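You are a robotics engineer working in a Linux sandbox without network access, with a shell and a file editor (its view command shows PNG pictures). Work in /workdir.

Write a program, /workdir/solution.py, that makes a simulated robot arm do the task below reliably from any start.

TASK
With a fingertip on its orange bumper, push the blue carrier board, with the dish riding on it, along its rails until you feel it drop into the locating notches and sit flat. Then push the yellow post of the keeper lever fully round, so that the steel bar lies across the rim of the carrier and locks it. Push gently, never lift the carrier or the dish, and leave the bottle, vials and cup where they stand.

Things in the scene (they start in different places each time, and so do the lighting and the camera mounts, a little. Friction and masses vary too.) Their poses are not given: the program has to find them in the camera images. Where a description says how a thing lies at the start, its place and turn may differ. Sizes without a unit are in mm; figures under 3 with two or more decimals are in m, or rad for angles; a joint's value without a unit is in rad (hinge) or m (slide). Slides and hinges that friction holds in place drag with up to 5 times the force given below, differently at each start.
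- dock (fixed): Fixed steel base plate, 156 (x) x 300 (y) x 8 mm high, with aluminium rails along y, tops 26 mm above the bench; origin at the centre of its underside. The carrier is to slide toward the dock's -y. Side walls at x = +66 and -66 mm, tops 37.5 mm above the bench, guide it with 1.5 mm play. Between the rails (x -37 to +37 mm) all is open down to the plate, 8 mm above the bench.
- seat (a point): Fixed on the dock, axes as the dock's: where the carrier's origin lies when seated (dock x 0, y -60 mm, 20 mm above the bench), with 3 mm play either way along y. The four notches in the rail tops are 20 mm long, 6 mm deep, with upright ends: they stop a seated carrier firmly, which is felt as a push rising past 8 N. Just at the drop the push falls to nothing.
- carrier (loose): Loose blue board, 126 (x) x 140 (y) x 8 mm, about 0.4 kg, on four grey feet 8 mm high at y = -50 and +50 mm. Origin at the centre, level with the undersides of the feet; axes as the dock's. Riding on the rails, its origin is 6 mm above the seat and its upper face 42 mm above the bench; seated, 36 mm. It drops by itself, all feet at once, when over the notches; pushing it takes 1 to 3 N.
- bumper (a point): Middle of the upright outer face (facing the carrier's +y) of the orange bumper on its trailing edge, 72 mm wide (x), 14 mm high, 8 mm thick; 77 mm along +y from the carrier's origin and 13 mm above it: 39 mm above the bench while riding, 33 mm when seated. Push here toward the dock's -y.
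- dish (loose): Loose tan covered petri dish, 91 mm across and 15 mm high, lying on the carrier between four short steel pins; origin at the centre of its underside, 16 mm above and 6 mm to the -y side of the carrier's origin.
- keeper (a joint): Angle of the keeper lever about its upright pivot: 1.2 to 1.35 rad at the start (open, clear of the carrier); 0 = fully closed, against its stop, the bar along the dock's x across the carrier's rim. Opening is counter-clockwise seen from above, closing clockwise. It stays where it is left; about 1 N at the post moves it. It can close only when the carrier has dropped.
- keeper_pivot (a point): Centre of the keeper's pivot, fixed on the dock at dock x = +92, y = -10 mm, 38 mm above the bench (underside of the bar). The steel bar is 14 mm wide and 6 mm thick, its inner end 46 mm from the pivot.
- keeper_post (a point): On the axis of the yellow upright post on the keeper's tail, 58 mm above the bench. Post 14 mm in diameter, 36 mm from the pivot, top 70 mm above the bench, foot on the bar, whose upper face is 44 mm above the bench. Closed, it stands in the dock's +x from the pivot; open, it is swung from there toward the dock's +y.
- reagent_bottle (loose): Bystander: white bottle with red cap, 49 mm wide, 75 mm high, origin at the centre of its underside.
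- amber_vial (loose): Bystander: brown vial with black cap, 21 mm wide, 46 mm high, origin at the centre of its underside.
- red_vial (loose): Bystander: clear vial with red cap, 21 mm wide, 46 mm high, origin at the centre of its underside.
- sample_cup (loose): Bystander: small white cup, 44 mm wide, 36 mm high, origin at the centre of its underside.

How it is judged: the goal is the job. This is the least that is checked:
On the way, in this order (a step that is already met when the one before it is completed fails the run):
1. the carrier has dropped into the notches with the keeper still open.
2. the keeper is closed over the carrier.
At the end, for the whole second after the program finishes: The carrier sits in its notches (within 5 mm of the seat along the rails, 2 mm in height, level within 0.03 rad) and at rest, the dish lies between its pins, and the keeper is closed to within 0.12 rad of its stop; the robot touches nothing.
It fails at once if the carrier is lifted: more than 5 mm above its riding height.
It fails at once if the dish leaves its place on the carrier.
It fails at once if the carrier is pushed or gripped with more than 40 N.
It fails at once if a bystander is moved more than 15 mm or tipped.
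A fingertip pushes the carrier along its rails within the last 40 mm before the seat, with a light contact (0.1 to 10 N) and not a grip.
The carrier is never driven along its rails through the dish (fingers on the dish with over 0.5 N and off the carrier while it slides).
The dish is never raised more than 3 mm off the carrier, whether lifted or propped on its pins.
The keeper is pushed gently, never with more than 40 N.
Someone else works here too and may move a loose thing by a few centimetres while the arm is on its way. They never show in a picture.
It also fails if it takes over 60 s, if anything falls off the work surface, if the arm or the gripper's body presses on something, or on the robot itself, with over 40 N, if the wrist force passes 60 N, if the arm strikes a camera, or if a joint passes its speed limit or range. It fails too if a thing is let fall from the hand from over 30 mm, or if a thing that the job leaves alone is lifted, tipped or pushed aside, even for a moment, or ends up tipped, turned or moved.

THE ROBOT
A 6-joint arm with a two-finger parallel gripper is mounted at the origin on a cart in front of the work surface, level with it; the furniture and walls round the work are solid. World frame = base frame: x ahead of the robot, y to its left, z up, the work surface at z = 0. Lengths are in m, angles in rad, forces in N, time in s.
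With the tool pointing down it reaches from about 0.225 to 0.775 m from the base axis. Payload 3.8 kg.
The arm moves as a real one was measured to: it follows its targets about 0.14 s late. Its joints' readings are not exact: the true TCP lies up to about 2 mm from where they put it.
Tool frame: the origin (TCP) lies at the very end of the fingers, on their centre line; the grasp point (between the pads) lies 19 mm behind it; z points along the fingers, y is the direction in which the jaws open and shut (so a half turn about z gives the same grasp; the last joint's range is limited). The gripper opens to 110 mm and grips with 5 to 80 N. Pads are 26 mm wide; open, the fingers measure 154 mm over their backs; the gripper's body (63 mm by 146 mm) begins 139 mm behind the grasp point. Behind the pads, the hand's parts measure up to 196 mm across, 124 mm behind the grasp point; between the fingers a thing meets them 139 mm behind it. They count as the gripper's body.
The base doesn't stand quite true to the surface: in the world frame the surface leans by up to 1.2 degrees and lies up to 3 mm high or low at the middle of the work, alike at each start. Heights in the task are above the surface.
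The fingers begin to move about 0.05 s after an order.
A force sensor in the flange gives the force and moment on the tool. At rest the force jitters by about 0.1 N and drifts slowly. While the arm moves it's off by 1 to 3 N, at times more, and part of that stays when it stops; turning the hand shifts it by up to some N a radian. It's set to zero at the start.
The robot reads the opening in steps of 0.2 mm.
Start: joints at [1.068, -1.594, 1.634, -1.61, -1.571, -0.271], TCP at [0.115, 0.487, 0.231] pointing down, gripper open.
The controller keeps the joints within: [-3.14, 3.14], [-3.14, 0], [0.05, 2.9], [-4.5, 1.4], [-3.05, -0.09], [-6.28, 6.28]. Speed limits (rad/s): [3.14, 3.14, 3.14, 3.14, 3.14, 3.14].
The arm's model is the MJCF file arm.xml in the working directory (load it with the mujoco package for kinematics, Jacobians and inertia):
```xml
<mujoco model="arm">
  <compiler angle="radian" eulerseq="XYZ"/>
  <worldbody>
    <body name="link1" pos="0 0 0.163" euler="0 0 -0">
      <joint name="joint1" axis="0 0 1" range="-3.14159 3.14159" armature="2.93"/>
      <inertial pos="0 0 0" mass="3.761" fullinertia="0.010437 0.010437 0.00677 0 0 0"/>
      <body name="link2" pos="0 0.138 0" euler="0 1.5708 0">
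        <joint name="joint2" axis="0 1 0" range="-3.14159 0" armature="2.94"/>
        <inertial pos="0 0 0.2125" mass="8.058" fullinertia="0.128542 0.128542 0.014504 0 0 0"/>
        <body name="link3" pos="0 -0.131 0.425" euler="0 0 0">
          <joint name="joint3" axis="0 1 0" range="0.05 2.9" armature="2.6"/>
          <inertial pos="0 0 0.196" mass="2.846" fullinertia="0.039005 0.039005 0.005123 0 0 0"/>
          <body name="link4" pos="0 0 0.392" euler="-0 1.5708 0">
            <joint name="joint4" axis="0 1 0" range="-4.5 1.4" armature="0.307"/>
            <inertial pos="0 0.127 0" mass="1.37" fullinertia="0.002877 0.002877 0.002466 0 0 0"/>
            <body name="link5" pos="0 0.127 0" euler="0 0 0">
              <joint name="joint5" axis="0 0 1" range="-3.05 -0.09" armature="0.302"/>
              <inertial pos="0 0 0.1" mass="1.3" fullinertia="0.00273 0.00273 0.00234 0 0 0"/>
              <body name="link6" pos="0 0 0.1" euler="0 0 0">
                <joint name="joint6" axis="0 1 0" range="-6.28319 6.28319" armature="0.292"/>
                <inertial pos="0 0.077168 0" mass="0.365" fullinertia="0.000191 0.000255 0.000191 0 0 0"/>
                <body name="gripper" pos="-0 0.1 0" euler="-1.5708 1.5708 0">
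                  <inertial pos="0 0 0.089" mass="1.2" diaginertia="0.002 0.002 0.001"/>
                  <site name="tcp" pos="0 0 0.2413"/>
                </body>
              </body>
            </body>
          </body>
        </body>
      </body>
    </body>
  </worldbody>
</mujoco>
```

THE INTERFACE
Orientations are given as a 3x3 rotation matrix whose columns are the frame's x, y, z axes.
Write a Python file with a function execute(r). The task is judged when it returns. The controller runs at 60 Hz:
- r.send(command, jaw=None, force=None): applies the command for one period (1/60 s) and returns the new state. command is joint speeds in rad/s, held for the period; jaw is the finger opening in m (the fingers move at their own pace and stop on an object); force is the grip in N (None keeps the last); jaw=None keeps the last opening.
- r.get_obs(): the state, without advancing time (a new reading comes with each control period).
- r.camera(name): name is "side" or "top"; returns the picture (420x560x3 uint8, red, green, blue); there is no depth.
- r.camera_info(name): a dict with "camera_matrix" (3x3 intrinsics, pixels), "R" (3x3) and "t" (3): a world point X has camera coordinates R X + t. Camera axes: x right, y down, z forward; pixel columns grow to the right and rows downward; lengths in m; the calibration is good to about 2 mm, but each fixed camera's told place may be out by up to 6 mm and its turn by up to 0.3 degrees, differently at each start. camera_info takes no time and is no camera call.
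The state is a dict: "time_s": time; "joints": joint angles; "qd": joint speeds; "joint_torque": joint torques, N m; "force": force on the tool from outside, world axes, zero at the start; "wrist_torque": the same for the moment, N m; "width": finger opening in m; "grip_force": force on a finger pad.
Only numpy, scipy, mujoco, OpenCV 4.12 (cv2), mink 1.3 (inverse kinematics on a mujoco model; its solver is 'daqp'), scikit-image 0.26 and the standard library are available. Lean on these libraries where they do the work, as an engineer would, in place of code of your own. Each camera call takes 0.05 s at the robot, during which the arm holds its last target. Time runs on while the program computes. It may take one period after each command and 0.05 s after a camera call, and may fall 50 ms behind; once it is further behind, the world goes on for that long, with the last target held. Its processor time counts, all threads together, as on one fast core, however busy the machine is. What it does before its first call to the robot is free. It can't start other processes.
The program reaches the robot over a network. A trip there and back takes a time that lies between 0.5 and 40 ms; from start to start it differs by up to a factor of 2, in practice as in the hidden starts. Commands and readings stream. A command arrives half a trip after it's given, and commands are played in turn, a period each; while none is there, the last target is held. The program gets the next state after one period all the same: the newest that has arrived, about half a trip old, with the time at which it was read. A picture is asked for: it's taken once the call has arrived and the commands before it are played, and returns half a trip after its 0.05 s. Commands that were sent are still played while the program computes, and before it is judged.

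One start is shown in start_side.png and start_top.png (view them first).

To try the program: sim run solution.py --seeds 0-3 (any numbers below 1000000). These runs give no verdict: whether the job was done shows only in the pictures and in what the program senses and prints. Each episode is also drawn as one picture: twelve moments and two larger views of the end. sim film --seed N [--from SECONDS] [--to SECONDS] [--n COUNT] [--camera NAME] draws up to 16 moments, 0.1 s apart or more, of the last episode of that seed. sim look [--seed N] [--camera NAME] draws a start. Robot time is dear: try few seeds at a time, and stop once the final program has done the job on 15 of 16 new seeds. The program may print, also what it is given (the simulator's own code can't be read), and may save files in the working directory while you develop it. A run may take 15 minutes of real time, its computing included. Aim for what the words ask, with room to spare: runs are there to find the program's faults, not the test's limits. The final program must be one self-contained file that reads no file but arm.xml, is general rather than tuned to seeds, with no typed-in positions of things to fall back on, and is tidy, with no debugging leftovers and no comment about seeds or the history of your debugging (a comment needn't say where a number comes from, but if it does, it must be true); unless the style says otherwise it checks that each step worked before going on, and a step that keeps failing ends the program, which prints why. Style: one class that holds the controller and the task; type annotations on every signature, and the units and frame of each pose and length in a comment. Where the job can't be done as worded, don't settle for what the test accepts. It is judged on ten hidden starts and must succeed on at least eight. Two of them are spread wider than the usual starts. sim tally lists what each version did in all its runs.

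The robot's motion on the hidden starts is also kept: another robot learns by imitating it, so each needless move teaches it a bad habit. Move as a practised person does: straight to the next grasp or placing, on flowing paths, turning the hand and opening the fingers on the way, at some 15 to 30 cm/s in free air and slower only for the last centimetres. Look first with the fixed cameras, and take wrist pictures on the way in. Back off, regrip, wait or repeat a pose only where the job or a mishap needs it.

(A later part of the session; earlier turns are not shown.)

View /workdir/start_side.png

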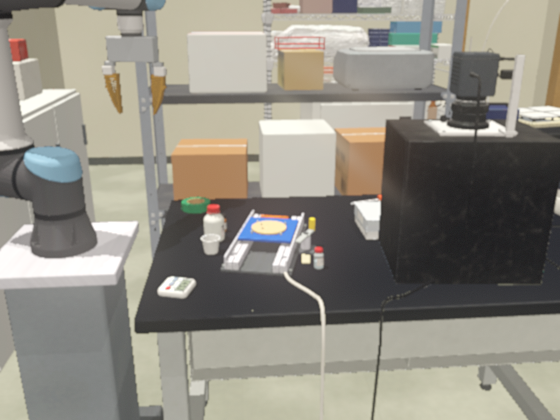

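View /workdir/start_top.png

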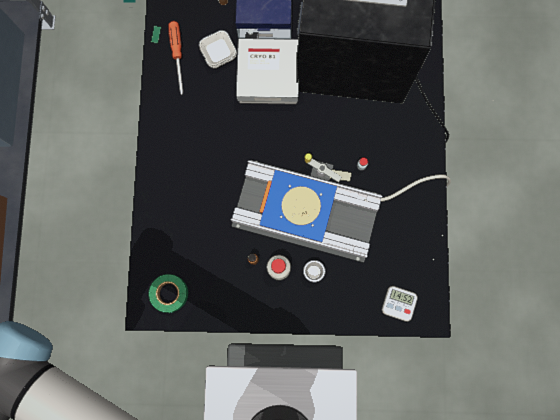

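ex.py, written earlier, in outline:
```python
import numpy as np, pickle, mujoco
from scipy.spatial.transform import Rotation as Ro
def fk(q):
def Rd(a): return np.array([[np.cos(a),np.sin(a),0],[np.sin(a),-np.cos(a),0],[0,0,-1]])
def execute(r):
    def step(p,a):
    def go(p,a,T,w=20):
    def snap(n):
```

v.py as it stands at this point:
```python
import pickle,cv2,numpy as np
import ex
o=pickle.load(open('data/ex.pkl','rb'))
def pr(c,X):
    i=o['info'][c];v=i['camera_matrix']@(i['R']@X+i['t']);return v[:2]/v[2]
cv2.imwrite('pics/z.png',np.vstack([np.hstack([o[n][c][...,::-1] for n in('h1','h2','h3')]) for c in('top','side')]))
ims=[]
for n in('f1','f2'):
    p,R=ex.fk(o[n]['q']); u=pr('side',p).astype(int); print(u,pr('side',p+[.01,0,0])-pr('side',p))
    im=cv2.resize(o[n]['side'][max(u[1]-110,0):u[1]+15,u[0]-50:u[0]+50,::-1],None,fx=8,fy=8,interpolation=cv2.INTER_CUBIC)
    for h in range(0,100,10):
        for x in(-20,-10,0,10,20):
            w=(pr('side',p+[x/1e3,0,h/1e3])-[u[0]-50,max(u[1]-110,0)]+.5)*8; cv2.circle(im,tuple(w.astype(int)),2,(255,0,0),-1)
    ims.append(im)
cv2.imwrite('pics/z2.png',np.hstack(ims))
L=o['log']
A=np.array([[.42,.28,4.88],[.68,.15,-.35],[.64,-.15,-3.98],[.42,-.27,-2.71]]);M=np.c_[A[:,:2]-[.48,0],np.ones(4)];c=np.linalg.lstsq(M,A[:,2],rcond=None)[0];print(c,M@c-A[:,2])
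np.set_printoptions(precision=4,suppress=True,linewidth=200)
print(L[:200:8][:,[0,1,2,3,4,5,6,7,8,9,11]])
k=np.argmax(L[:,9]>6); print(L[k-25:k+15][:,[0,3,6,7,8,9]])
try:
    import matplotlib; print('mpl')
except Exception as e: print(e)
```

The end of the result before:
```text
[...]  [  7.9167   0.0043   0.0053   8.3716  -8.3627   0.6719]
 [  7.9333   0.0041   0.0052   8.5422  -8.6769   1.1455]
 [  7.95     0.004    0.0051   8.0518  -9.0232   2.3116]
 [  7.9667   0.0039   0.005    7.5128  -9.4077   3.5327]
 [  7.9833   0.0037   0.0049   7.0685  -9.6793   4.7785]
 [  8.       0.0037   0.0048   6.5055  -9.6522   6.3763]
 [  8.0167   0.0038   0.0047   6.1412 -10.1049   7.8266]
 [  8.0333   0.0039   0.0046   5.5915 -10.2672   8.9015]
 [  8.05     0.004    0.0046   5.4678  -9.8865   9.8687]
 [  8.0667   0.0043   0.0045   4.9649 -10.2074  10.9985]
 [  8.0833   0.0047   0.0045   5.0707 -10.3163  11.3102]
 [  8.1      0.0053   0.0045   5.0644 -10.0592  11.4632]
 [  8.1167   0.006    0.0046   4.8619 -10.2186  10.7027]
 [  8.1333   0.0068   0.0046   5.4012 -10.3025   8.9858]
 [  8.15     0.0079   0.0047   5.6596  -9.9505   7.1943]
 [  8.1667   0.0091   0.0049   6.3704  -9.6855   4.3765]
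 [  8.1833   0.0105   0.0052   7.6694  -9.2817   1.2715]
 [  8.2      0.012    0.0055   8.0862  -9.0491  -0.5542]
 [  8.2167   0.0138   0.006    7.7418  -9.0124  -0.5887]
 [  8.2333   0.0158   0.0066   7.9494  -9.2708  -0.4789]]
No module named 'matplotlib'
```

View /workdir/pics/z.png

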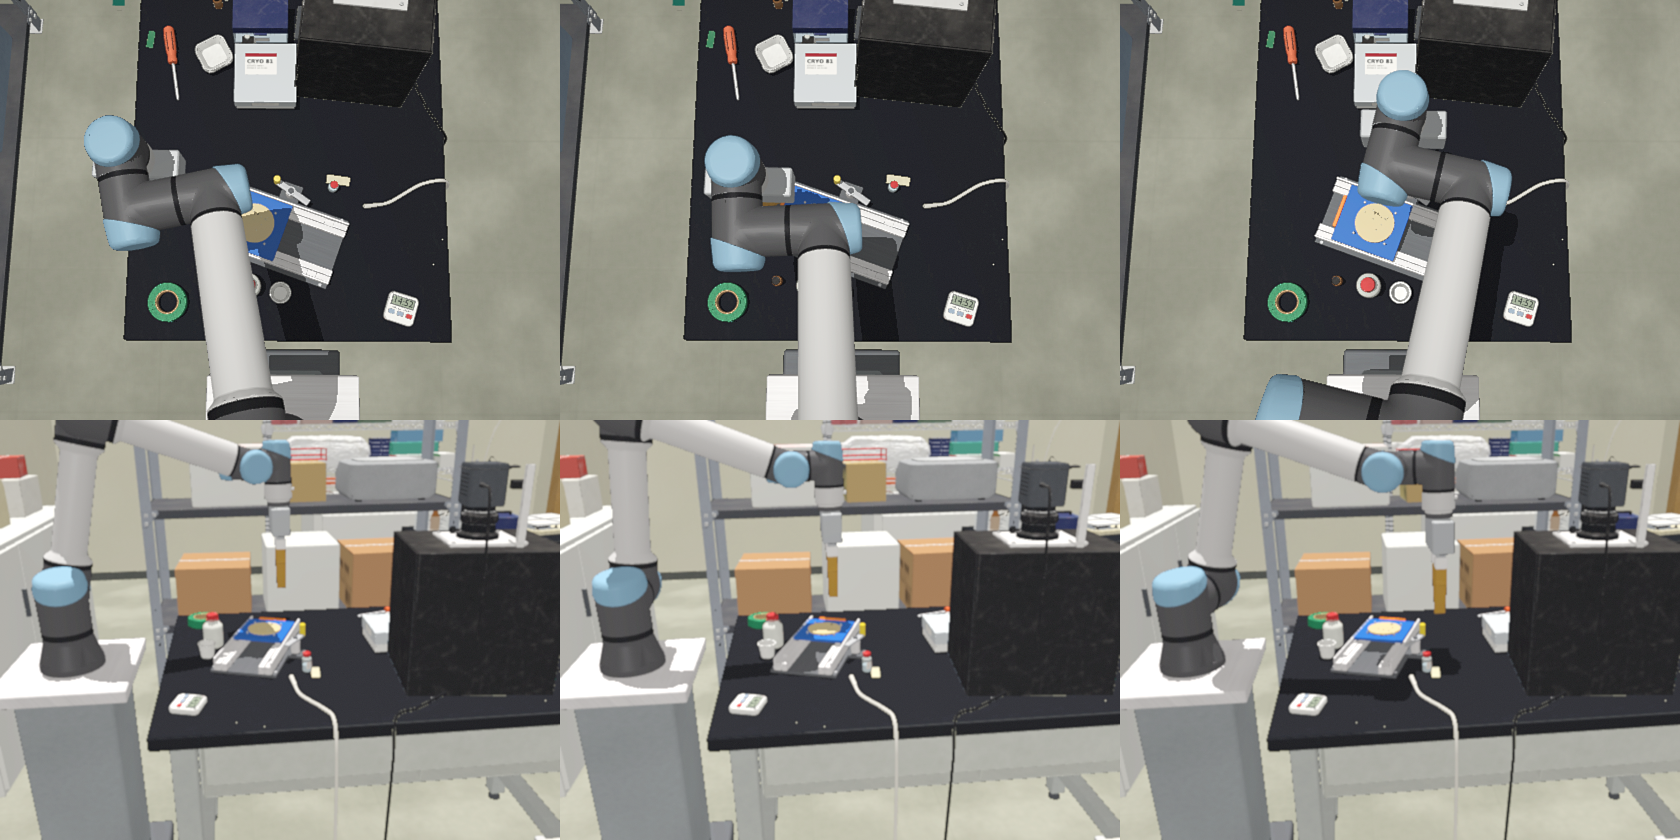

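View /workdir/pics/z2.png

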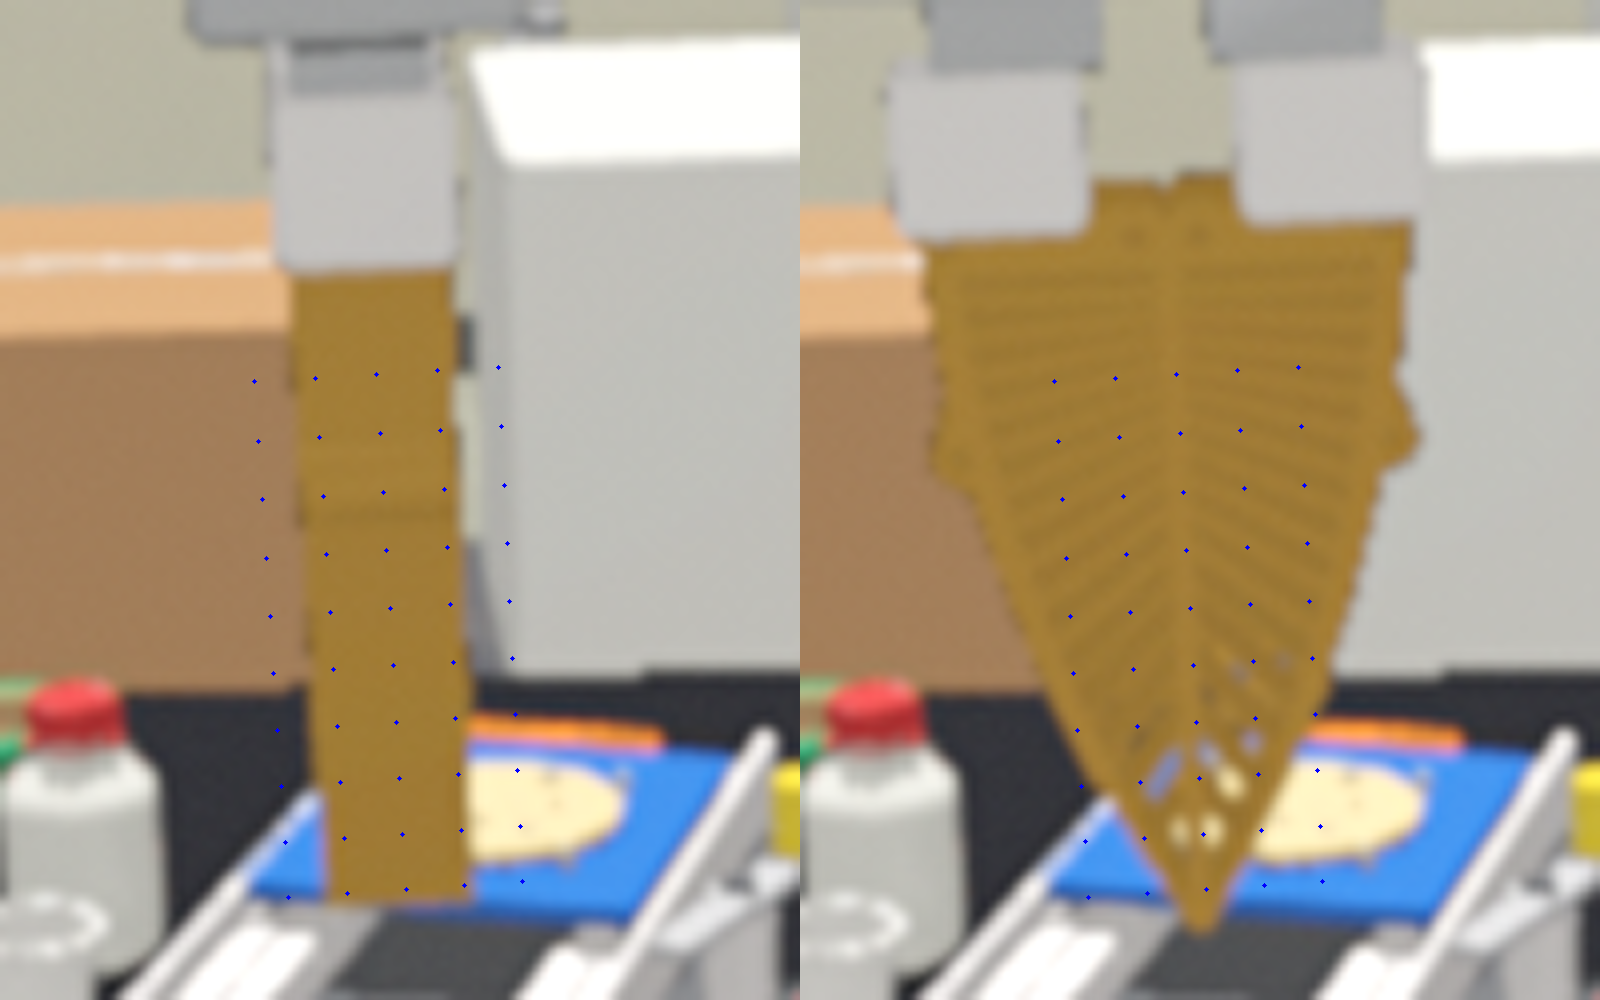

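```bash
cd /workdir; cat > solution.py <<'E'
"""Push the carrier into its notches, then swing the keeper shut over it.

Both pushes are made with the back of the closed fingers, the hand pointing down.

Units are m, rad, N and s. Frames:
  world  the robot's base frame.
  dock   origin under the middle of the dock, z up from the bench; the carrier slides to -y.
A hand pose is (x, y, z, turn): the TCP in the dock frame and the hand's turn about the
vertical. At turn 0 the pushing face looks along the dock's -y; counter-clockwise is positive.
"""
from typing import Any, Callable, Optional

import cv2
import mujoco
import numpy as np
from scipy.interpolate import BPoly
from scipy.ndimage import gaussian_filter1d, map_coordinates
from scipy.optimize import least_squares
from scipy.spatial.transform import Rotation


class CarrierDocking:
    """The arm's controller, the perception and the task."""

    PERIOD = 1 / 60  # s
    ATTEMPTS = 3

    # The dock and the carrier: m, dock frame.
    RAIL_END_Y = 0.150
    RAIL_INNER_X = 0.037
    RAIL_Z = 0.026
    BOARD_SIZE = (0.126, 0.140)  # along x and y
    BOARD_TOP_Z = 0.042  # riding
    BOARD_UNDERSIDE_Z = 0.034  # riding
    DROP = 0.006
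    STOP_Y = -0.063  # carrier's origin when it is against the ends of the notches
    BUMPER_Y = 0.077  # from the carrier's origin
    PIVOT = np.array([0.092, -0.010])  # x, y
    LEVER = 0.036  # pivot to post
    POST_RADIUS = 0.007
    POST_Z = 0.058

    # The hand: m. The fingers taper, so they meet a thing at its upper edge.
    BUMPER_TIP_Z = 0.028  # TCP height, dock frame
    POST_TIP_Z = 0.055  # TCP height, dock frame
    CLEAR_Z = 0.100  # TCP height above all things at the dock, dock frame
    BUMPER_STANDOFF = 0.008  # TCP to the face of the seated bumper, in contact
    POST_STANDOFF = 0.009  # TCP to the surface of the post, in contact
    RUN_IN = 0.060  # level stretch before the bumper, in case the carrier is moved meanwhile
    CAMERA_DOUBT = 0.013  # how far the dock may lie from where the cameras put it
    TOUCH_DOUBT = 0.005  # the same along the rails, once the seat has been felt

    # Motion.
    FREE_SPEED = 0.28  # m/s
    PUSH_SPEED = 0.06  # m/s
    FEEL_SPEED = 0.009  # m/s
    ACCELERATION = 0.6  # m/s^2
    TURN_RADIUS = 0.10  # m of path that one rad of turn counts for
    STOP_FORCE = 6.0  # N, rise of the push that marks a firm stop
    KNOCK_FORCE = 14.0  # N, sudden change of force that marks a collision

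    def __init__(self, robot: Any) -> None:
        self.model = mujoco.MjModel.from_xml_path("arm.xml")
        self.data = mujoco.MjData(self.model)
        self.site = self.model.site("tcp").id
        self.robot = robot
        self.state = robot.get_obs()
        self.target = np.array(self.state["joints"])  # rad, joint targets sent so far
        self.forces = [np.array(self.state["force"])]  # N, world axes, one per period
        self.cameras = {name: robot.camera_info(name) for name in ("top", "side")}
        self.origin = np.zeros(3)  # m, the dock's origin in the world
        self.yaw = 0.0  # rad, the dock's turn about the world's z
        self.hand_yaw = 0.0  # rad, world heading of the tool's x axis at turn 0
        self.carrier_y = 0.0  # m, carrier's origin, dock frame
        self.keeper = 0.0  # rad, keeper's angle
        self.touch_shift = np.zeros(3)  # m, dock axes: the dock as felt minus the dock as seen
        self.post_bias = np.zeros(2)  # pixels, side camera: post as seen minus as projected
        self.edge_bias = 0.0  # m along the dock's y, side camera: carrier as seen minus as known

    # ------------------------------------------------------------------ geometry

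    def axes(self) -> np.ndarray:
        """The dock's axes in the world, as columns."""
        return Rotation.from_euler("z", self.yaw).as_matrix()

    def to_world(self, points: np.ndarray) -> np.ndarray:
        """Dock points (..., 3) in the world, m."""
        return points @ self.axes().T + self.origin

    def to_dock(self, points: np.ndarray) -> np.ndarray:
        """World points (..., 3) in the dock frame, m."""
        return (points - self.origin) @ self.axes()

    def project(self, camera: str, points: np.ndarray) -> np.ndarray:
        """Pixels (column, row) of dock points (..., 3), m."""
        info = self.cameras[camera]
        seen = (self.to_world(points) @ info["R"].T + info["t"]) @ info["camera_matrix"].T
        return seen[..., :2] / seen[..., 2:]

    def unproject(self, camera: str, pixels: np.ndarray, z: float) -> np.ndarray:
        """World points (n, 3), m, where the rays of pixels (n, 2) reach the height z, m."""
        info = self.cameras[camera]
        centre = -info["R"].T @ info["t"]
        rays = np.c_[pixels, np.ones(len(pixels))] @ np.linalg.inv(info["camera_matrix"]).T
        rays = rays @ info["R"]
        return centre + rays * (z - centre[2]) / rays[:, 2:]

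    def post(self, angles: np.ndarray) -> np.ndarray:
        """The post's middle (n, 3), m, dock frame, for keeper angles (n), rad."""
        xy = self.PIVOT + self.LEVER * np.c_[np.cos(angles), np.sin(angles)]
        return np.c_[xy, np.full(len(xy), self.POST_Z)]

    # ---------------------------------------------------------------- perception

    def sample(self, camera: str, channel: np.ndarray, points: np.ndarray) -> np.ndarray:
        """Values of a one-channel picture at dock points (..., 3), m."""
        pixels = self.project(camera, points)
        return map_coordinates(channel, [pixels[..., 1], pixels[..., 0]], order=1, mode="nearest")

    @staticmethod
    def colour_mask(picture: np.ndarray, hues: tuple[int, int], saturation: int) -> np.ndarray:
        """Pixels in a range of OpenCV hues (0 to 180) with at least this saturation."""
        hsv = cv2.cvtColor(picture, cv2.COLOR_RGB2HSV)
        return cv2.inRange(hsv, (hues[0], saturation, 60), (hues[1], 255, 255))

    def find_board(self, top: np.ndarray) -> None:
        """Put the dock frame on the carrier: the blue rectangle with an orange edge."""
        blue = self.colour_mask(top, (100, 118), 100)
        outlines, _ = cv2.findContours(blue, cv2.RETR_EXTERNAL, cv2.CHAIN_APPROX_NONE)
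        boxes = []
        for outline in outlines:
            if len(outline) > 100:
                points = self.unproject("top", outline[:, 0], self.BOARD_TOP_Z)
                boxes.append(cv2.minAreaRect(points[:, :2].astype(np.float32)))
        misfits = [np.abs(np.sort(size) - self.BOARD_SIZE).max() for _, size, _ in boxes]
        if min(misfits, default=np.inf) > 0.015:
            raise RuntimeError("the blue carrier is not in the top picture")
        centre, _, degrees = boxes[int(np.argmin(misfits))]
        self.origin = np.array([*centre, 0.0])

        orange = self.colour_mask(top, (5, 22), 100)
        bumper = np.array([(x, self.BUMPER_Y - inset, self.BOARD_TOP_Z)
                           for x in np.linspace(-0.03, 0.03, 7) for inset in (0.002, 0.004, 0.006)])
        for quarter in range(4):
            self.yaw = np.radians(degrees) + quarter * np.pi / 2
            if np.mean(self.sample("top", orange, bumper) > 0) > 0.4:
                return
        raise RuntimeError("the orange bumper is not in the top picture")

    def find_rails(self, top: np.ndarray) -> None:
        """Move the dock frame from the carrier to the dock by fitting the bright rails."""
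        white = top.min(axis=2).astype(np.float32)
        board = self.origin.copy()  # m, world
        lanes = np.array([-0.060, -0.052, -0.044, 0.044, 0.052, 0.060])  # m, dock x on the rails

        def contrast(points: np.ndarray, step: np.ndarray) -> np.ndarray:
            """How much darker it gets across dock points (..., 3) along a step (..., 3), m."""
            return self.sample("top", white, points - step) - self.sample("top", white, points + step)

        ends = np.array([(x, side * self.RAIL_END_Y, self.RAIL_Z) for side in (-1, 1) for x in lanes])
        end_normals = np.sign(ends) * (0, 1, 0)
        shifts = np.outer(np.arange(-0.10, 0.08, 0.001), (0, 1, 0))
        scores = contrast(ends + shifts[:, None], 0.004 * end_normals).mean(axis=1)
        if scores.max() < 40:
            raise RuntimeError("the ends of the rails are not in the top picture")
        self.origin = self.to_world(shifts[np.argmax(scores)])

        along = np.arange(-0.144, 0.145, 0.004)
        along = along[np.abs(along - self.to_dock(board)[1]) > self.BUMPER_Y + 0.005]
        sides = np.array([(side * self.RAIL_INNER_X, y, self.RAIL_Z) for side in (-1, 1) for y in along])
        points = np.vstack([ends, sides])
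        normals = np.vstack([end_normals, np.sign(sides) * (-1, 0, 0)])
        reach = np.arange(-0.006, 0.0061, 0.00025)
        for _ in range(2):
            steps = contrast(points + reach[:, None, None] * normals, 0.002 * normals)
            offsets = reach[np.argmax(steps, axis=0)]
            effect = np.c_[normals[:, :2], np.cross(points, normals)[:, 2]]
            dx, dy, dyaw = least_squares(lambda move: effect @ move - offsets, np.zeros(3),
                                         loss="soft_l1", f_scale=0.0005).x
            self.origin = self.to_world(np.array([dx, dy, 0.0]))
            self.yaw += dyaw
        self.carrier_y = self.to_dock(board)[1]

    def post_pixel(self, camera: str, picture: np.ndarray) -> np.ndarray:
        """Middle (column, row) of the yellow blob next to the keeper's arc."""
        yellow = self.colour_mask(picture, (23, 35), 125)
        _, _, stats, middles = cv2.connectedComponentsWithStats(yellow)
        arc = self.project(camera, self.post(np.linspace(0, 1.5, 16))) + self.post_bias * (camera == "side")
        gaps = np.linalg.norm(middles[1:, None] - arc, axis=2).min(axis=1)  # pixels
        areas = stats[1:, cv2.CC_STAT_AREA] * (gaps < 12)
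        if areas.max(initial=0) < 12:
            raise RuntimeError(f"the yellow post is not in the {camera} picture")
        return middles[1 + np.argmax(areas)]

    def board_edge(self, side: np.ndarray, drop: float) -> float:
        """The carrier's y, m, dock frame, from its leading lower edge, if it has dropped by drop, m."""
        blueness = np.clip(side[..., 2].astype(np.float32) - side[..., 0], 0, None)
        ys = np.arange(-0.12, 0.15, 0.001)
        edge = np.array([(x, -self.BOARD_SIZE[1] / 2, self.BOARD_UNDERSIDE_Z - drop)
                         for x in np.linspace(-0.03, 0.03, 13)])
        profile = self.sample("side", blueness, edge + np.outer(ys, (0, 1, 0))[:, None]).mean(axis=1)
        if profile.max() < 50:
            raise RuntimeError("the blue carrier is not in the side picture")
        return ys[np.argmax(profile > (profile.max() + np.median(profile[:15])) / 2)] - self.edge_bias

    def keeper_angle(self, side: np.ndarray) -> float:
        """The keeper's angle, rad, from a side picture."""
        angles = np.arange(-0.3, 1.6, 0.01)
        misses = self.project("side", self.post(angles)) + self.post_bias - self.post_pixel("side", side)
        return angles[np.argmin(np.linalg.norm(misses, axis=1))]

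    def survey(self) -> None:
        """Find the dock, the carrier and the keeper before the arm hides them from above."""
        top, side = self.robot.camera("top"), self.robot.camera("side")
        self.find_board(top)
        self.find_rails(top)
        post = self.unproject("top", self.post_pixel("top", top)[None], self.POST_Z)[0]  # m, world
        arm = self.to_dock(post)[:2] - self.PIVOT
        if abs(np.linalg.norm(arm) - self.LEVER) > 0.008:
            raise RuntimeError("the yellow post does not fit the dock")
        self.keeper = np.arctan2(arm[1], arm[0])

        # The cameras are about equally wrong across the side view, so meet half way.
        pixel = self.post_pixel("side", side)
        across = self.cameras["side"]["R"][0] * (1, 1, 0)
        sight = self.unproject("side", pixel[None], self.POST_Z)[0]
        self.origin += across * (across @ (sight - post)) / 2

        # Later side pictures are read relative to this one, which cancels that camera's error.
        self.post_bias = pixel - self.project("side", self.post(np.array([self.keeper])))[0]
        self.edge_bias = self.board_edge(side, 0.0) - self.carrier_y

        tool_x = self.kinematics(self.target)[1][:, 0]
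        half_turns = np.round((np.arctan2(tool_x[1], tool_x[0]) - self.yaw) / np.pi)
        self.hand_yaw = self.yaw + half_turns * np.pi

    # ---------------------------------------------------------------- controller

    def kinematics(self, joints: np.ndarray) -> tuple[np.ndarray, np.ndarray]:
        """The TCP's position, m, and orientation in the world for joint angles, rad."""
        self.data.qpos[:] = joints
        mujoco.mj_kinematics(self.model, self.data)
        return self.data.site_xpos[self.site].copy(), self.data.site_xmat[self.site].reshape(3, 3).copy()

    def hand_pose(self, joints: np.ndarray) -> np.ndarray:
        """The hand pose (dock frame; m, rad) for joint angles, rad."""
        position, rotation = self.kinematics(joints)
        turn = np.arctan2(rotation[1, 0], rotation[0, 0]) - self.hand_yaw
        return np.r_[self.to_dock(position) - self.touch_shift, (turn + np.pi) % (2 * np.pi) - np.pi]

    def step(self, pose: np.ndarray) -> None:
        """Move the target to a nearby hand pose (dock frame; m, rad) in one period."""
        position, rotation = self.kinematics(self.target)
        mujoco.mj_comPos(self.model, self.data)
        jacobian = np.zeros((6, 6))
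        mujoco.mj_jacSite(self.model, self.data, jacobian[:3], jacobian[3:], self.site)
        down = Rotation.from_euler("xz", [np.pi, self.hand_yaw + pose[3]])
        tilt = (down * Rotation.from_matrix(rotation).inv()).as_rotvec()
        error = np.r_[self.to_world(pose[:3] + self.touch_shift) - position, tilt]
        speeds = np.linalg.solve(jacobian, error) / self.PERIOD
        speeds /= max(1.0, np.abs(speeds).max() / 2.4)  # rad/s, well under the joints' limit
        self.target += speeds * self.PERIOD
        self.state = self.robot.send(speeds, jaw=0.0, force=20.0)
        self.forces.append(np.array(self.state["force"]))

    @staticmethod
    def curve(*controls: np.ndarray) -> np.ndarray:
        """Hand poses (n, 4) along the Bezier curve with these control poses (dock frame; m, rad)."""
        return BPoly(np.array(controls)[:, None], [0, 1])(np.linspace(0, 1, 200))

    def schedule(self, path: np.ndarray, limits: np.ndarray) -> np.ndarray:
        """One hand pose per period along a path (n, 4), rest to rest, under speed limits (n), m/s."""
        gaps = np.linalg.norm(np.diff(path, axis=0) * (1, 1, 1, self.TURN_RADIUS), axis=1)
        length = np.r_[0, np.cumsum(gaps)]
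        limits = np.r_[0, limits[1:-1], 0]
        room = 2 * self.ACCELERATION * np.abs(length[:, None] - length)
        speeds = np.sqrt((limits ** 2 + room).min(axis=1))
        times = np.r_[0, np.cumsum(2 * gaps / (speeds[1:] + speeds[:-1] + 1e-9))]
        ticks = np.arange(-3, times[-1] / self.PERIOD + 5) * self.PERIOD
        progress = gaussian_filter1d(np.interp(ticks, times, length), 2, mode="nearest")
        return np.column_stack([np.interp(progress, length, column) for column in path.T])

    def follow(self, path: np.ndarray, limits: np.ndarray,
               feeling: Callable[[np.ndarray], bool]) -> Optional[np.ndarray]:
        """Follow a path until it meets resistance; the hand pose there (dock frame; m, rad), or None.

        Wherever feeling(pose) holds, a rise of the push along the dock's -y ends the move;
        elsewhere only a knock does. The sensor's zero wanders, so both tests use changes.
        """
        lowest = np.inf  # N
        for target in self.schedule(path, limits):
            self.step(target)
            pose = self.hand_pose(self.state["joints"])
            force = np.mean(self.forces[-2:], axis=0)
            if np.linalg.norm(force - np.mean(self.forces[-16:][:4], axis=0)) > self.KNOCK_FORCE:
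                return pose
            if feeling(pose):
                along = self.axes()[:, 1]
                lowest = min(lowest, np.mean(self.forces[-6:], axis=0) @ along)
                if force @ along - lowest > self.STOP_FORCE:
                    return pose
        return None

    def move(self, *controls: np.ndarray) -> None:
        """Move through free air along a curve from the target, with these control poses (dock frame)."""
        path = self.curve(self.hand_pose(self.target), *controls)
        for target in self.schedule(path, np.full(len(path), self.FREE_SPEED)):
            self.step(target)

    def ease_off(self) -> None:
        """Take the load off at once: the target runs ahead of the arm, so draw it back behind it."""
        pose = self.hand_pose(self.state["joints"])
        pose[:2] -= 0.002 * np.array([np.sin(pose[3]), -np.cos(pose[3])])
        for target in np.linspace(self.hand_pose(self.target), pose, 4)[1:]:
            self.step(target)

    def withdraw(self) -> None:
        """Back away from what was pushed and rise clear of the dock."""
        pose = self.hand_pose(self.target)
        back = np.array([-np.sin(pose[3]), np.cos(pose[3]), 0, 0])
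        up = np.array([0, 0, max(self.CLEAR_Z - pose[2], 0.0), 0])
        self.move(pose + 0.010 * back + 0.2 * up, pose + 0.015 * back + up)

    # ---------------------------------------------------------------------- task

    def push_carrier(self) -> Optional[float]:
        """Sweep down between the rails and push on to the stop.

        Returns how far short of the expected stop the hand was held up, m along the dock's y,
        or None if nothing held it up.
        """
        reach = self.BUMPER_Y + self.BUMPER_STANDOFF  # m, carrier's origin to TCP
        contact_y, stop_y = self.carrier_y + reach, self.STOP_Y + reach  # m, TCP, dock frame
        start = self.hand_pose(self.target)
        gate = np.array([0, contact_y + self.RUN_IN, self.BUMPER_TIP_Z, 0])
        lead = gate + (0, 0.06, 0, 0)
        above = (start + lead) / 2
        above[2:] = max(above[2], self.CLEAR_Z), 0
        end = np.array([0, stop_y - self.CAMERA_DOUBT - 0.004, self.BUMPER_TIP_Z, 0])
        sweep, line = self.curve(start, above, lead, gate), self.curve(gate, end)[1:]

        feel_y = stop_y + self.CAMERA_DOUBT
        limits = np.interp(line[:, 1],
                           [feel_y - 0.002, feel_y + 0.008, contact_y + 0.010, gate[1]],
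                           [self.FEEL_SPEED, self.PUSH_SPEED, self.PUSH_SPEED, self.FREE_SPEED / 2])
        held = self.follow(np.vstack([sweep, line]), np.r_[np.full(len(sweep), self.FREE_SPEED), limits],
                           lambda pose: pose[1] < feel_y + 0.002)
        return None if held is None else held[1] - stop_y

    def seat_carrier(self) -> None:
        """Push the carrier home, and confirm it by the stop's place and by sight."""
        for _ in range(self.ATTEMPTS):
            short = self.push_carrier()
            self.ease_off()
            side = self.robot.camera("side")
            if short is None:
                why = "no stop was felt"
            elif abs(short) > self.CAMERA_DOUBT + 0.004:
                why = f"the hand was held up {1000 * short:.0f} mm before the seat"
            elif abs(self.board_edge(side, self.DROP) - self.STOP_Y) > 0.009:
                why = "it stopped, but is not seen to lie in the notches"
            else:
                self.touch_shift[1] = short
                return
            print(f"carrier not seated: {why}")
            self.withdraw()
            self.carrier_y = max(self.board_edge(self.robot.camera("side"), 0.0), self.STOP_Y)
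        raise RuntimeError(f"the carrier would not seat: {why}")

    def keeper_poses(self, angles: np.ndarray) -> np.ndarray:
        """Hand poses (n, 4; dock frame; m, rad) that touch the post at keeper angles (n), rad.

        The face turns with the lever, but is done turning before the stop, since turning
        shifts the force reading. Below 0 the hand goes straight on along -y.
        """
        share = np.clip((angles - 0.25) / 1.25, 0, 1)
        turns = 0.1 + share ** 2 * (3 - 2 * share)
        xy = self.post(np.maximum(angles, 0))[:, :2] + np.outer(np.minimum(angles, 0), (0, self.LEVER))
        xy -= (self.POST_RADIUS + self.POST_STANDOFF) * np.c_[np.sin(turns), -np.cos(turns)]
        return np.c_[xy, np.full(len(xy), self.POST_TIP_Z), turns]

    def push_keeper(self) -> Optional[float]:
        """Go over the side wall to behind the post and push it round to its stop.

        Returns how far from the expected stop the hand was held up, m, or None if nothing held it up.
        """
        angles = np.linspace(self.keeper, -2 * self.TOUCH_DOUBT / self.LEVER, 200)
        arc = self.keeper_poses(angles)
        start = self.hand_pose(self.target)
        heading = np.array([np.sin(self.keeper), -np.cos(self.keeper), 0, 0])
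        gate = arc[0] - self.CAMERA_DOUBT * heading
        lead = gate - 0.02 * heading
        lifted = start + (0, 0.010, 0, 0)
        lifted[2] = max(start[2], self.POST_TIP_Z + 0.010)
        hop, line = self.curve(start, lifted, lead, gate), self.curve(gate, arc[0])[1:-1:10]

        limits = np.interp(angles * self.LEVER, [self.TOUCH_DOUBT - 0.001, self.TOUCH_DOUBT + 0.010],
                           [self.FEEL_SPEED, 2 * self.PUSH_SPEED])
        limits = np.r_[np.full(len(hop), self.FREE_SPEED), np.full(len(line), self.PUSH_SPEED), limits]
        stop = self.keeper_poses(np.zeros(1))[0]
        held = self.follow(np.vstack([hop, line, arc]), limits,
                           lambda pose: np.linalg.norm(pose[:3] - stop[:3]) < self.TOUCH_DOUBT + 0.002
                           or (pose[0] > self.PIVOT[0] and pose[1] < stop[1]))
        return None if held is None else float(np.linalg.norm(held[:3] - stop[:3]))

    def close_keeper(self) -> None:
        """Push the keeper shut, and confirm it by the stop's place and by sight."""
        for _ in range(self.ATTEMPTS):
            miss = self.push_keeper()
            self.ease_off()
            self.withdraw()
            self.keeper = self.keeper_angle(self.robot.camera("side"))
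            if miss is None:
                why = "no stop was felt"
            elif miss > self.TOUCH_DOUBT + 0.002:
                why = f"the hand was held up {1000 * miss:.0f} mm from the stop"
            elif self.keeper > 0.3:
                why = f"it is seen to stand at {self.keeper:.2f} rad"
            else:
                return
            print(f"keeper not closed: {why}")
            self.keeper = max(self.keeper, 0.2)
        raise RuntimeError(f"the keeper would not close: {why}")

    def run(self) -> None:
        """Do the job, or say why not."""
        try:
            self.survey()
            self.seat_carrier()
            self.close_keeper()
        except RuntimeError as failure:
            print(f"stopped: {failure}")
        else:
            print("carrier seated and keeper closed")


def execute(r: Any) -> None:
    CarrierDocking(r).run()
E
cat > off.py <<'E'
import pickle,glob,cv2,numpy as np,time,sys
from solution import CarrierDocking as C
class R:
    def __init__(s,d): s.d=d
    def get_obs(s): return dict(joints=np.array([1.068,-1.594,1.634,-1.61,-1.571,-.271]),force=np.zeros(3))
    def camera(s,n): return s.d[n]
    def camera_info(s,n): return s.d[n+'_info']
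ims=[]
for f in sorted(glob.glob('data/s*.pkl')):
    d=pickle.load(open(f,'rb')); c=C(R(d)); t=time.time()
    try: c.survey()
    except RuntimeError as e: print(f,e); continue
    t=time.time()-t; o=c.origin.copy(); y=c.yaw
    c.find_board(d['top']); yb=c.yaw; c.find_rails(d['top'])
    p=c.to_dock(c.unproject('top',c.post_pixel('top',d['top'])[None],c.POST_Z)[0])[:2]-c.PIVOT
    print(f[6:12],o[:2].round(3),'yaw %.1f board-rail %.2f cy %.1f keeper %.2f r %.1f shift %.1f edge %.1f'%((np.degrees(y)+180)%360-180,np.degrees(yb-y),c.carrier_y*1e3,c.keeper,1e3*np.hypot(*p),1e3*(o-c.origin)[0],c.edge_bias*1e3),c.post_bias.round(1),'%.3f'%t)
    X,Y=np.meshgrid(np.arange(-.09,.15,.0007),np.arange(.17,-.17,-.0007)); P=c.project('top',np.dstack([X,Y,X*0+.026])).astype('f4')
    im=cv2.remap(d['top'][...,::-1],P[...,0],P[...,1],cv2.INTER_CUBIC)
    px=lambda x,y:(int((x+.09)/.0007),int((.17-y)/.0007))
    cv2.rectangle(im,px(-.037,-.15),px(.037,.15),(0,0,255)); cv2.rectangle(im,px(-.066,-.15),px(.066,.15),(0,200,0))
    q=c.to_dock(c.unproject('top',c.project('top',np.array([[.092,-.01,.046]])),.026))[0]; cv2.circle(im,px(*q[:2]),3,(0,0,255),-1); ims.append(im)
cv2.imwrite('pics/z.png',np.vstack([np.hstack(ims[i:i+5]) for i in(0,5,10)]))
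E
python off.py
```

View /workdir/pics/z.png

```text
488337 [ 0.521 -0.044] yaw 17.8 board-rail -0.09 cy 14.4 keeper 1.34 r 36.3 shift 4.6 edge -15.4 [2.4 2.6] 0.060
496270 [ 0.571 -0.063] yaw -9.8 board-rail -0.08 cy 46.3 keeper 1.18 r 37.3 shift -4.3 edge 4.7 [-1.5  0.2] 0.038
data/s498060.pkl the yellow post is not in the top picture
499470 [0.467 0.017] yaw -11.0 board-rail -0.08 cy 41.4 keeper 1.26 r 36.8 shift -3.2 edge 10.6 [-1.2 -0.6] 0.025
502959 [0.537 0.067] yaw 3.3 board-rail -0.09 cy 15.6 keeper 1.28 r 36.6 shift 0.7 edge -3.6 [0.5 1.2] 0.025
505538 [ 0.519 -0.   ] yaw -16.5 board-rail -0.06 cy 32.6 keeper 1.23 r 36.3 shift -1.7 edge 11.4 [-0.9 -1.1] 0.028
506017 [ 0.482 -0.12 ] yaw -14.3 board-rail 0.10 cy -2.3 keeper 1.30 r 36.8 shift -0.2 edge 11.3 [-0.1 -0.9] 0.023
data/s507423.pkl the yellow post is not in the top picture
509625 [ 0.574 -0.015] yaw -13.2 board-rail 0.02 cy 3.4 keeper 1.23 r 36.4 shift -3.0 edge -0.4 [-0.9  0.7] 0.026
511435 [0.554 0.021] yaw -8.9 board-rail -0.03 cy 12.1 keeper 1.19 r 36.4 shift -0.1 edge 15.9 [-0.7 -2.2] 0.023
512976 [ 0.472 -0.089] yaw 10.9 board-rail -0.10 cy 44.4 keeper 1.16 r 36.3 shift -6.6 edge 6.6 [-2.8 -0.5] 0.020
513868 [0.463 0.044] yaw 11.3 board-rail 0.03 cy 12.4 keeper 1.15 r 37.4 shift 0.3 edge 0.6 [0.2 0.4] 0.021
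519434 [0.487 0.044] yaw -19.0 board-rail 0.02 cy 45.1 keeper 1.19 r 36.5 shift 3.9 edge 19.9 [ 1.3 -2.1] 0.027
521053 [0.456 0.025] yaw -19.6 board-rail -0.06 cy 44.1 keeper 1.26 r 37.2 shift -2.0 edge 6.9 [-0.6  0.2] 0.036
521280 [0.474 0.067] yaw 14.5 board-rail -0.00 cy 21.7 keeper 1.31 r 36.0 shift -1.2 edge -9.7 [-0.3  2. ] 0.032
523997 [ 0.555 -0.066] yaw -17.2 board-rail 0.11 cy 12.1 keeper 1.23 r 36.5 shift 2.5 edge -1.1 [1.5 1.3] 0.023
Traceback (most recent call last):
  File "/workdir/off.py", line 22, in <module>
    cv2.imwrite('pics/z.png',np.vstack([np.hstack(ims[i:i+5]) for i in(0,5,10)]))
                             ~~~~~~~~~^^^^^^^^^^^^^^^^^^^^^^^^^^^^^^^^^^^^^^^^^^
ValueError: all the input array dimensions except for the concatenation axis must match exactly, but along dimension 1, the array at index 0 has size 1715 and the array at index 2 has size 1372
```

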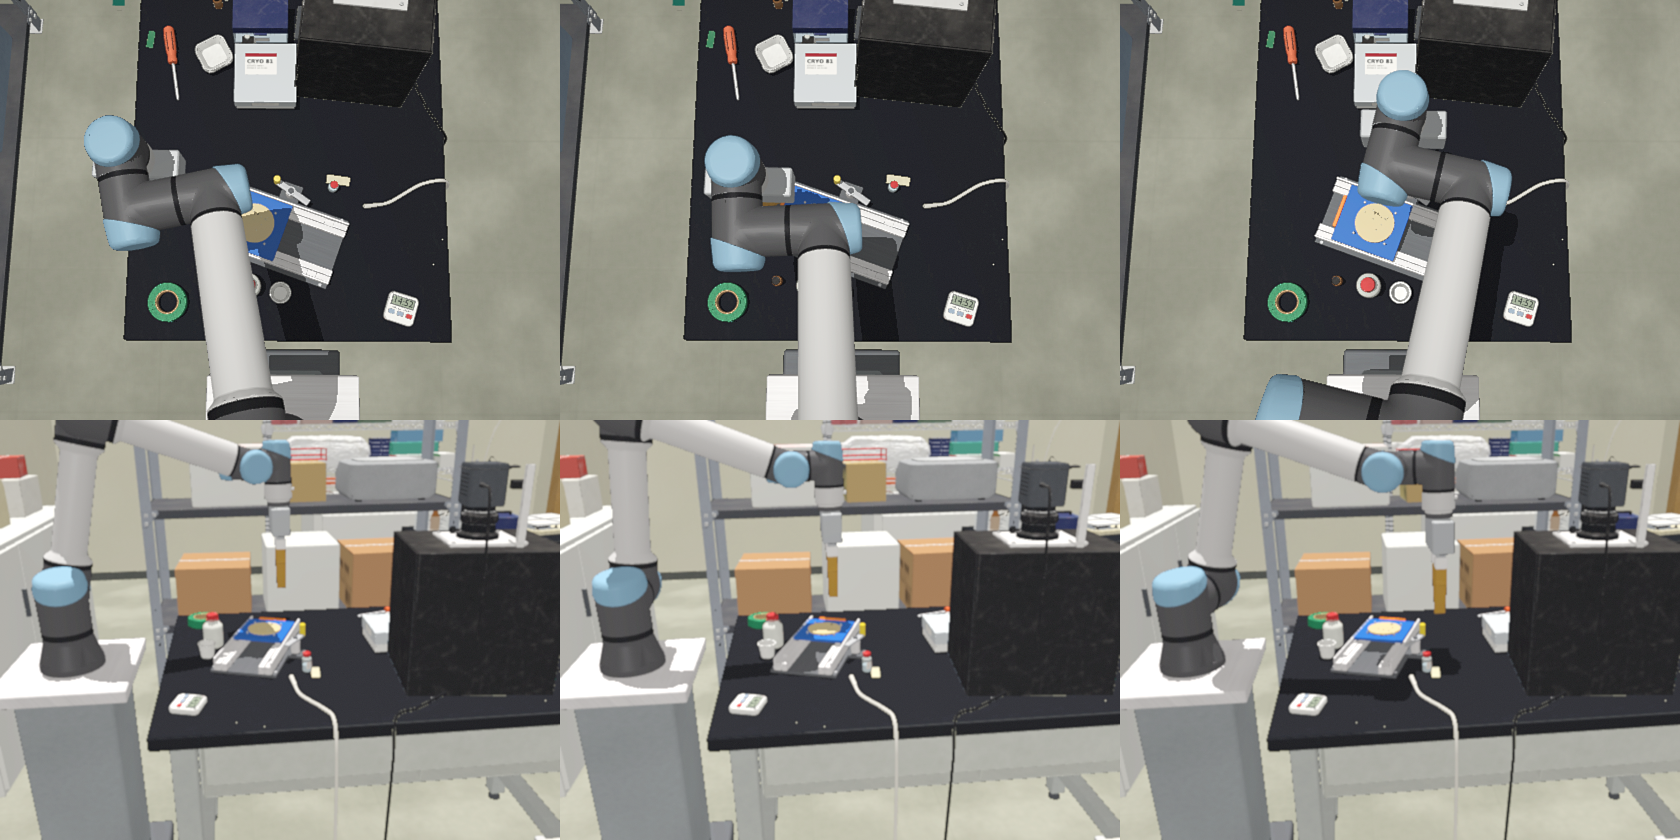

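```bash
cd /workdir; cat > col.py <<'E'
exec(open('off.py').read().split('ims=[]')[0])
ims=[]
for f in sorted(glob.glob('data/s*.pkl')):
    d=pickle.load(open(f,'rb')); c=C(R(d)); c.find_board(d['top']); c.find_rails(d['top'])
    h=cv2.cvtColor(d['top'],cv2.COLOR_RGB2HSV); hs=cv2.cvtColor(d['side'],cv2.COLOR_RGB2HSV)
    g=lambda p:h[tuple(c.project('top',np.array(p)).round().astype(int)[::-1])]
    P=c.post(np.array([1.25]))[0]
    row=[]
    for cam in('top','side'):
        u=c.project(cam,P).round().astype(int); row.append(d[cam][u[1]-15:u[1]+15,u[0]-15:u[0]+15,::-1])
    pa=hs[u[1]-8:u[1]+8,u[0]-6:u[0]+6].reshape(-1,3); pa=pa[(pa[:,0]>18)&(pa[:,0]<40)&(pa[:,1]>80)]
    print(f[6:12],'blue',g([.05,c.carrier_y+.05,.042]),'or',g([0,c.carrier_y+.073,.046]),'post',g(P+[0,0,.012]),'dish',g([0,c.carrier_y,.05]),'sidepost',np.median(pa,axis=0))
    ims.append(cv2.resize(np.hstack(row),None,fx=7,fy=7,interpolation=0))
cv2.imwrite('pics/z.png',np.vstack([np.hstack(ims[i:i+4]) for i in(0,4,8,12)]))
o=pickle.load(open('data/ex.pkl','rb'))
import ex
for n in('h1','h2','h3'):
    i=o['info']['side'];v=i['camera_matrix']@(i['R']@(ex.fk(o[n]['q'])[0]+[0,0,.04])+i['t']);u=(v[:2]/v[2]).round().astype(int)
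    print(u,cv2.cvtColor(o[n]['side'],cv2.COLOR_RGB2HSV)[u[1],u[0]-9:u[0]+10].T)
print(cv2.cvtColor(o['h1']['side'],cv2.COLOR_RGB2HSV)[165,210])
E
python col.py
```

View /workdir/pics/z.png

```text
488337 blue [107 156 208] or [ 15 165 250] post [ 26 127 255] dish [ 22  68 229] sidepost [ 25. 189. 199.]
496270 blue [108 141 206] or [ 14 150 245] post [ 25 120 242] dish [ 22  58 223] sidepost [ 24. 181. 184.]
498060 blue [109 143 211] or [ 19 139 215] post [ 30 106 214] dish [ 31  38 213] sidepost [ 24. 184. 182.]
499470 blue [108 161 212] or [ 18 164 222] post [ 31 117 224] dish [ 27  53 220] sidepost [ 24. 146. 172.]
502959 blue [108 148 201] or [ 14 160 254] post [ 24 129 240] dish [ 22  59 229] sidepost [ 23. 171. 174.]
505538 blue [108 151 225] or [ 17 153 255] post [ 27 118 255] dish [ 22  60 244] sidepost [ 25.  173.  198.5]
506017 blue [108 142 207] or [ 13 152 246] post [ 26 123 250] dish [ 21  63 227] sidepost [ 25. 167. 197.]
507423 blue [106 134 211] or [ 21 120 217] post [ 31 102 216] dish [ 33  39 214] sidepost [ 25.  182.  187.5]
509625 blue [108 151 209] or [ 18 155 224] post [ 31 122 222] dish [ 26  56 219] sidepost [ 25. 181. 164.]
511435 blue [107 159 210] or [ 19 156 217] post [ 31 115 226] dish [ 33  51 218] sidepost [ 24. 181. 167.]
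512976 blue [108 137 206] or [ 19 141 220] post [ 29 119 220] dish [ 30  51 216] sidepost [ 23. 164. 166.]
513868 blue [108 150 197] or [ 19 162 215] post [ 32 114 220] dish [ 34  55 219] sidepost [ 24.  154.  199.5]
519434 blue [108 167 214] or [ 14 164 240] post [ 26 126 247] dish [ 22  63 220] sidepost [ 25.  153.5 213. ]
521053 blue [108 160 204] or [ 14 165 250] post [ 26 126 243] dish [ 22  62 227] sidepost [ 25. 170. 199.]
521280 blue [108 162 205] or [ 15 165 241] post [ 24 135 245] dish [ 22  66 224] sidepost [ 24. 187. 200.]
523997 blue [107 161 211] or [ 18 161 217] post [ 31 125 218] dish [ 32  48 217] sidepost [ 24. 163. 179.]
[281 153] [[ 26  25  25  18  16  19  20  20  20  20  20  20  19  17  22  36  35  35
   30]
 [  9   8   8  14  64 149 176 172 172 170 172 175 157  70  15   7   8   8
    7]
 [194 195 195 188 171 161 162 162 162 162 162 162 162 172 187 194 194 194
  193]]
[273 162] [[ 30  24  24  19  16  19  20  20  20  20  20  20  19  17  20  36  36  30
   30]
 [  7   7   7  15  68 151 173 172 172 172 170 176 155  67  16   6   6   7
    8]
 [183 183 186 184 173 165 165 166 165 166 165 165 166 174 191 198 198 196
  197]]
[319 176] [[ 30  25  21  17  19  20  20  20  20  20  20  20  20  20  19  16  17  30
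   30]
 [  8   8  14  61 148 172 172 173 171 170 174 171 173 177 158  74  19   8
    8]
 [192 193 185 166 155 157 160 161 161 162 161 161 161 160 161 170 186 192
  192]]
[ 15 115 164]
```

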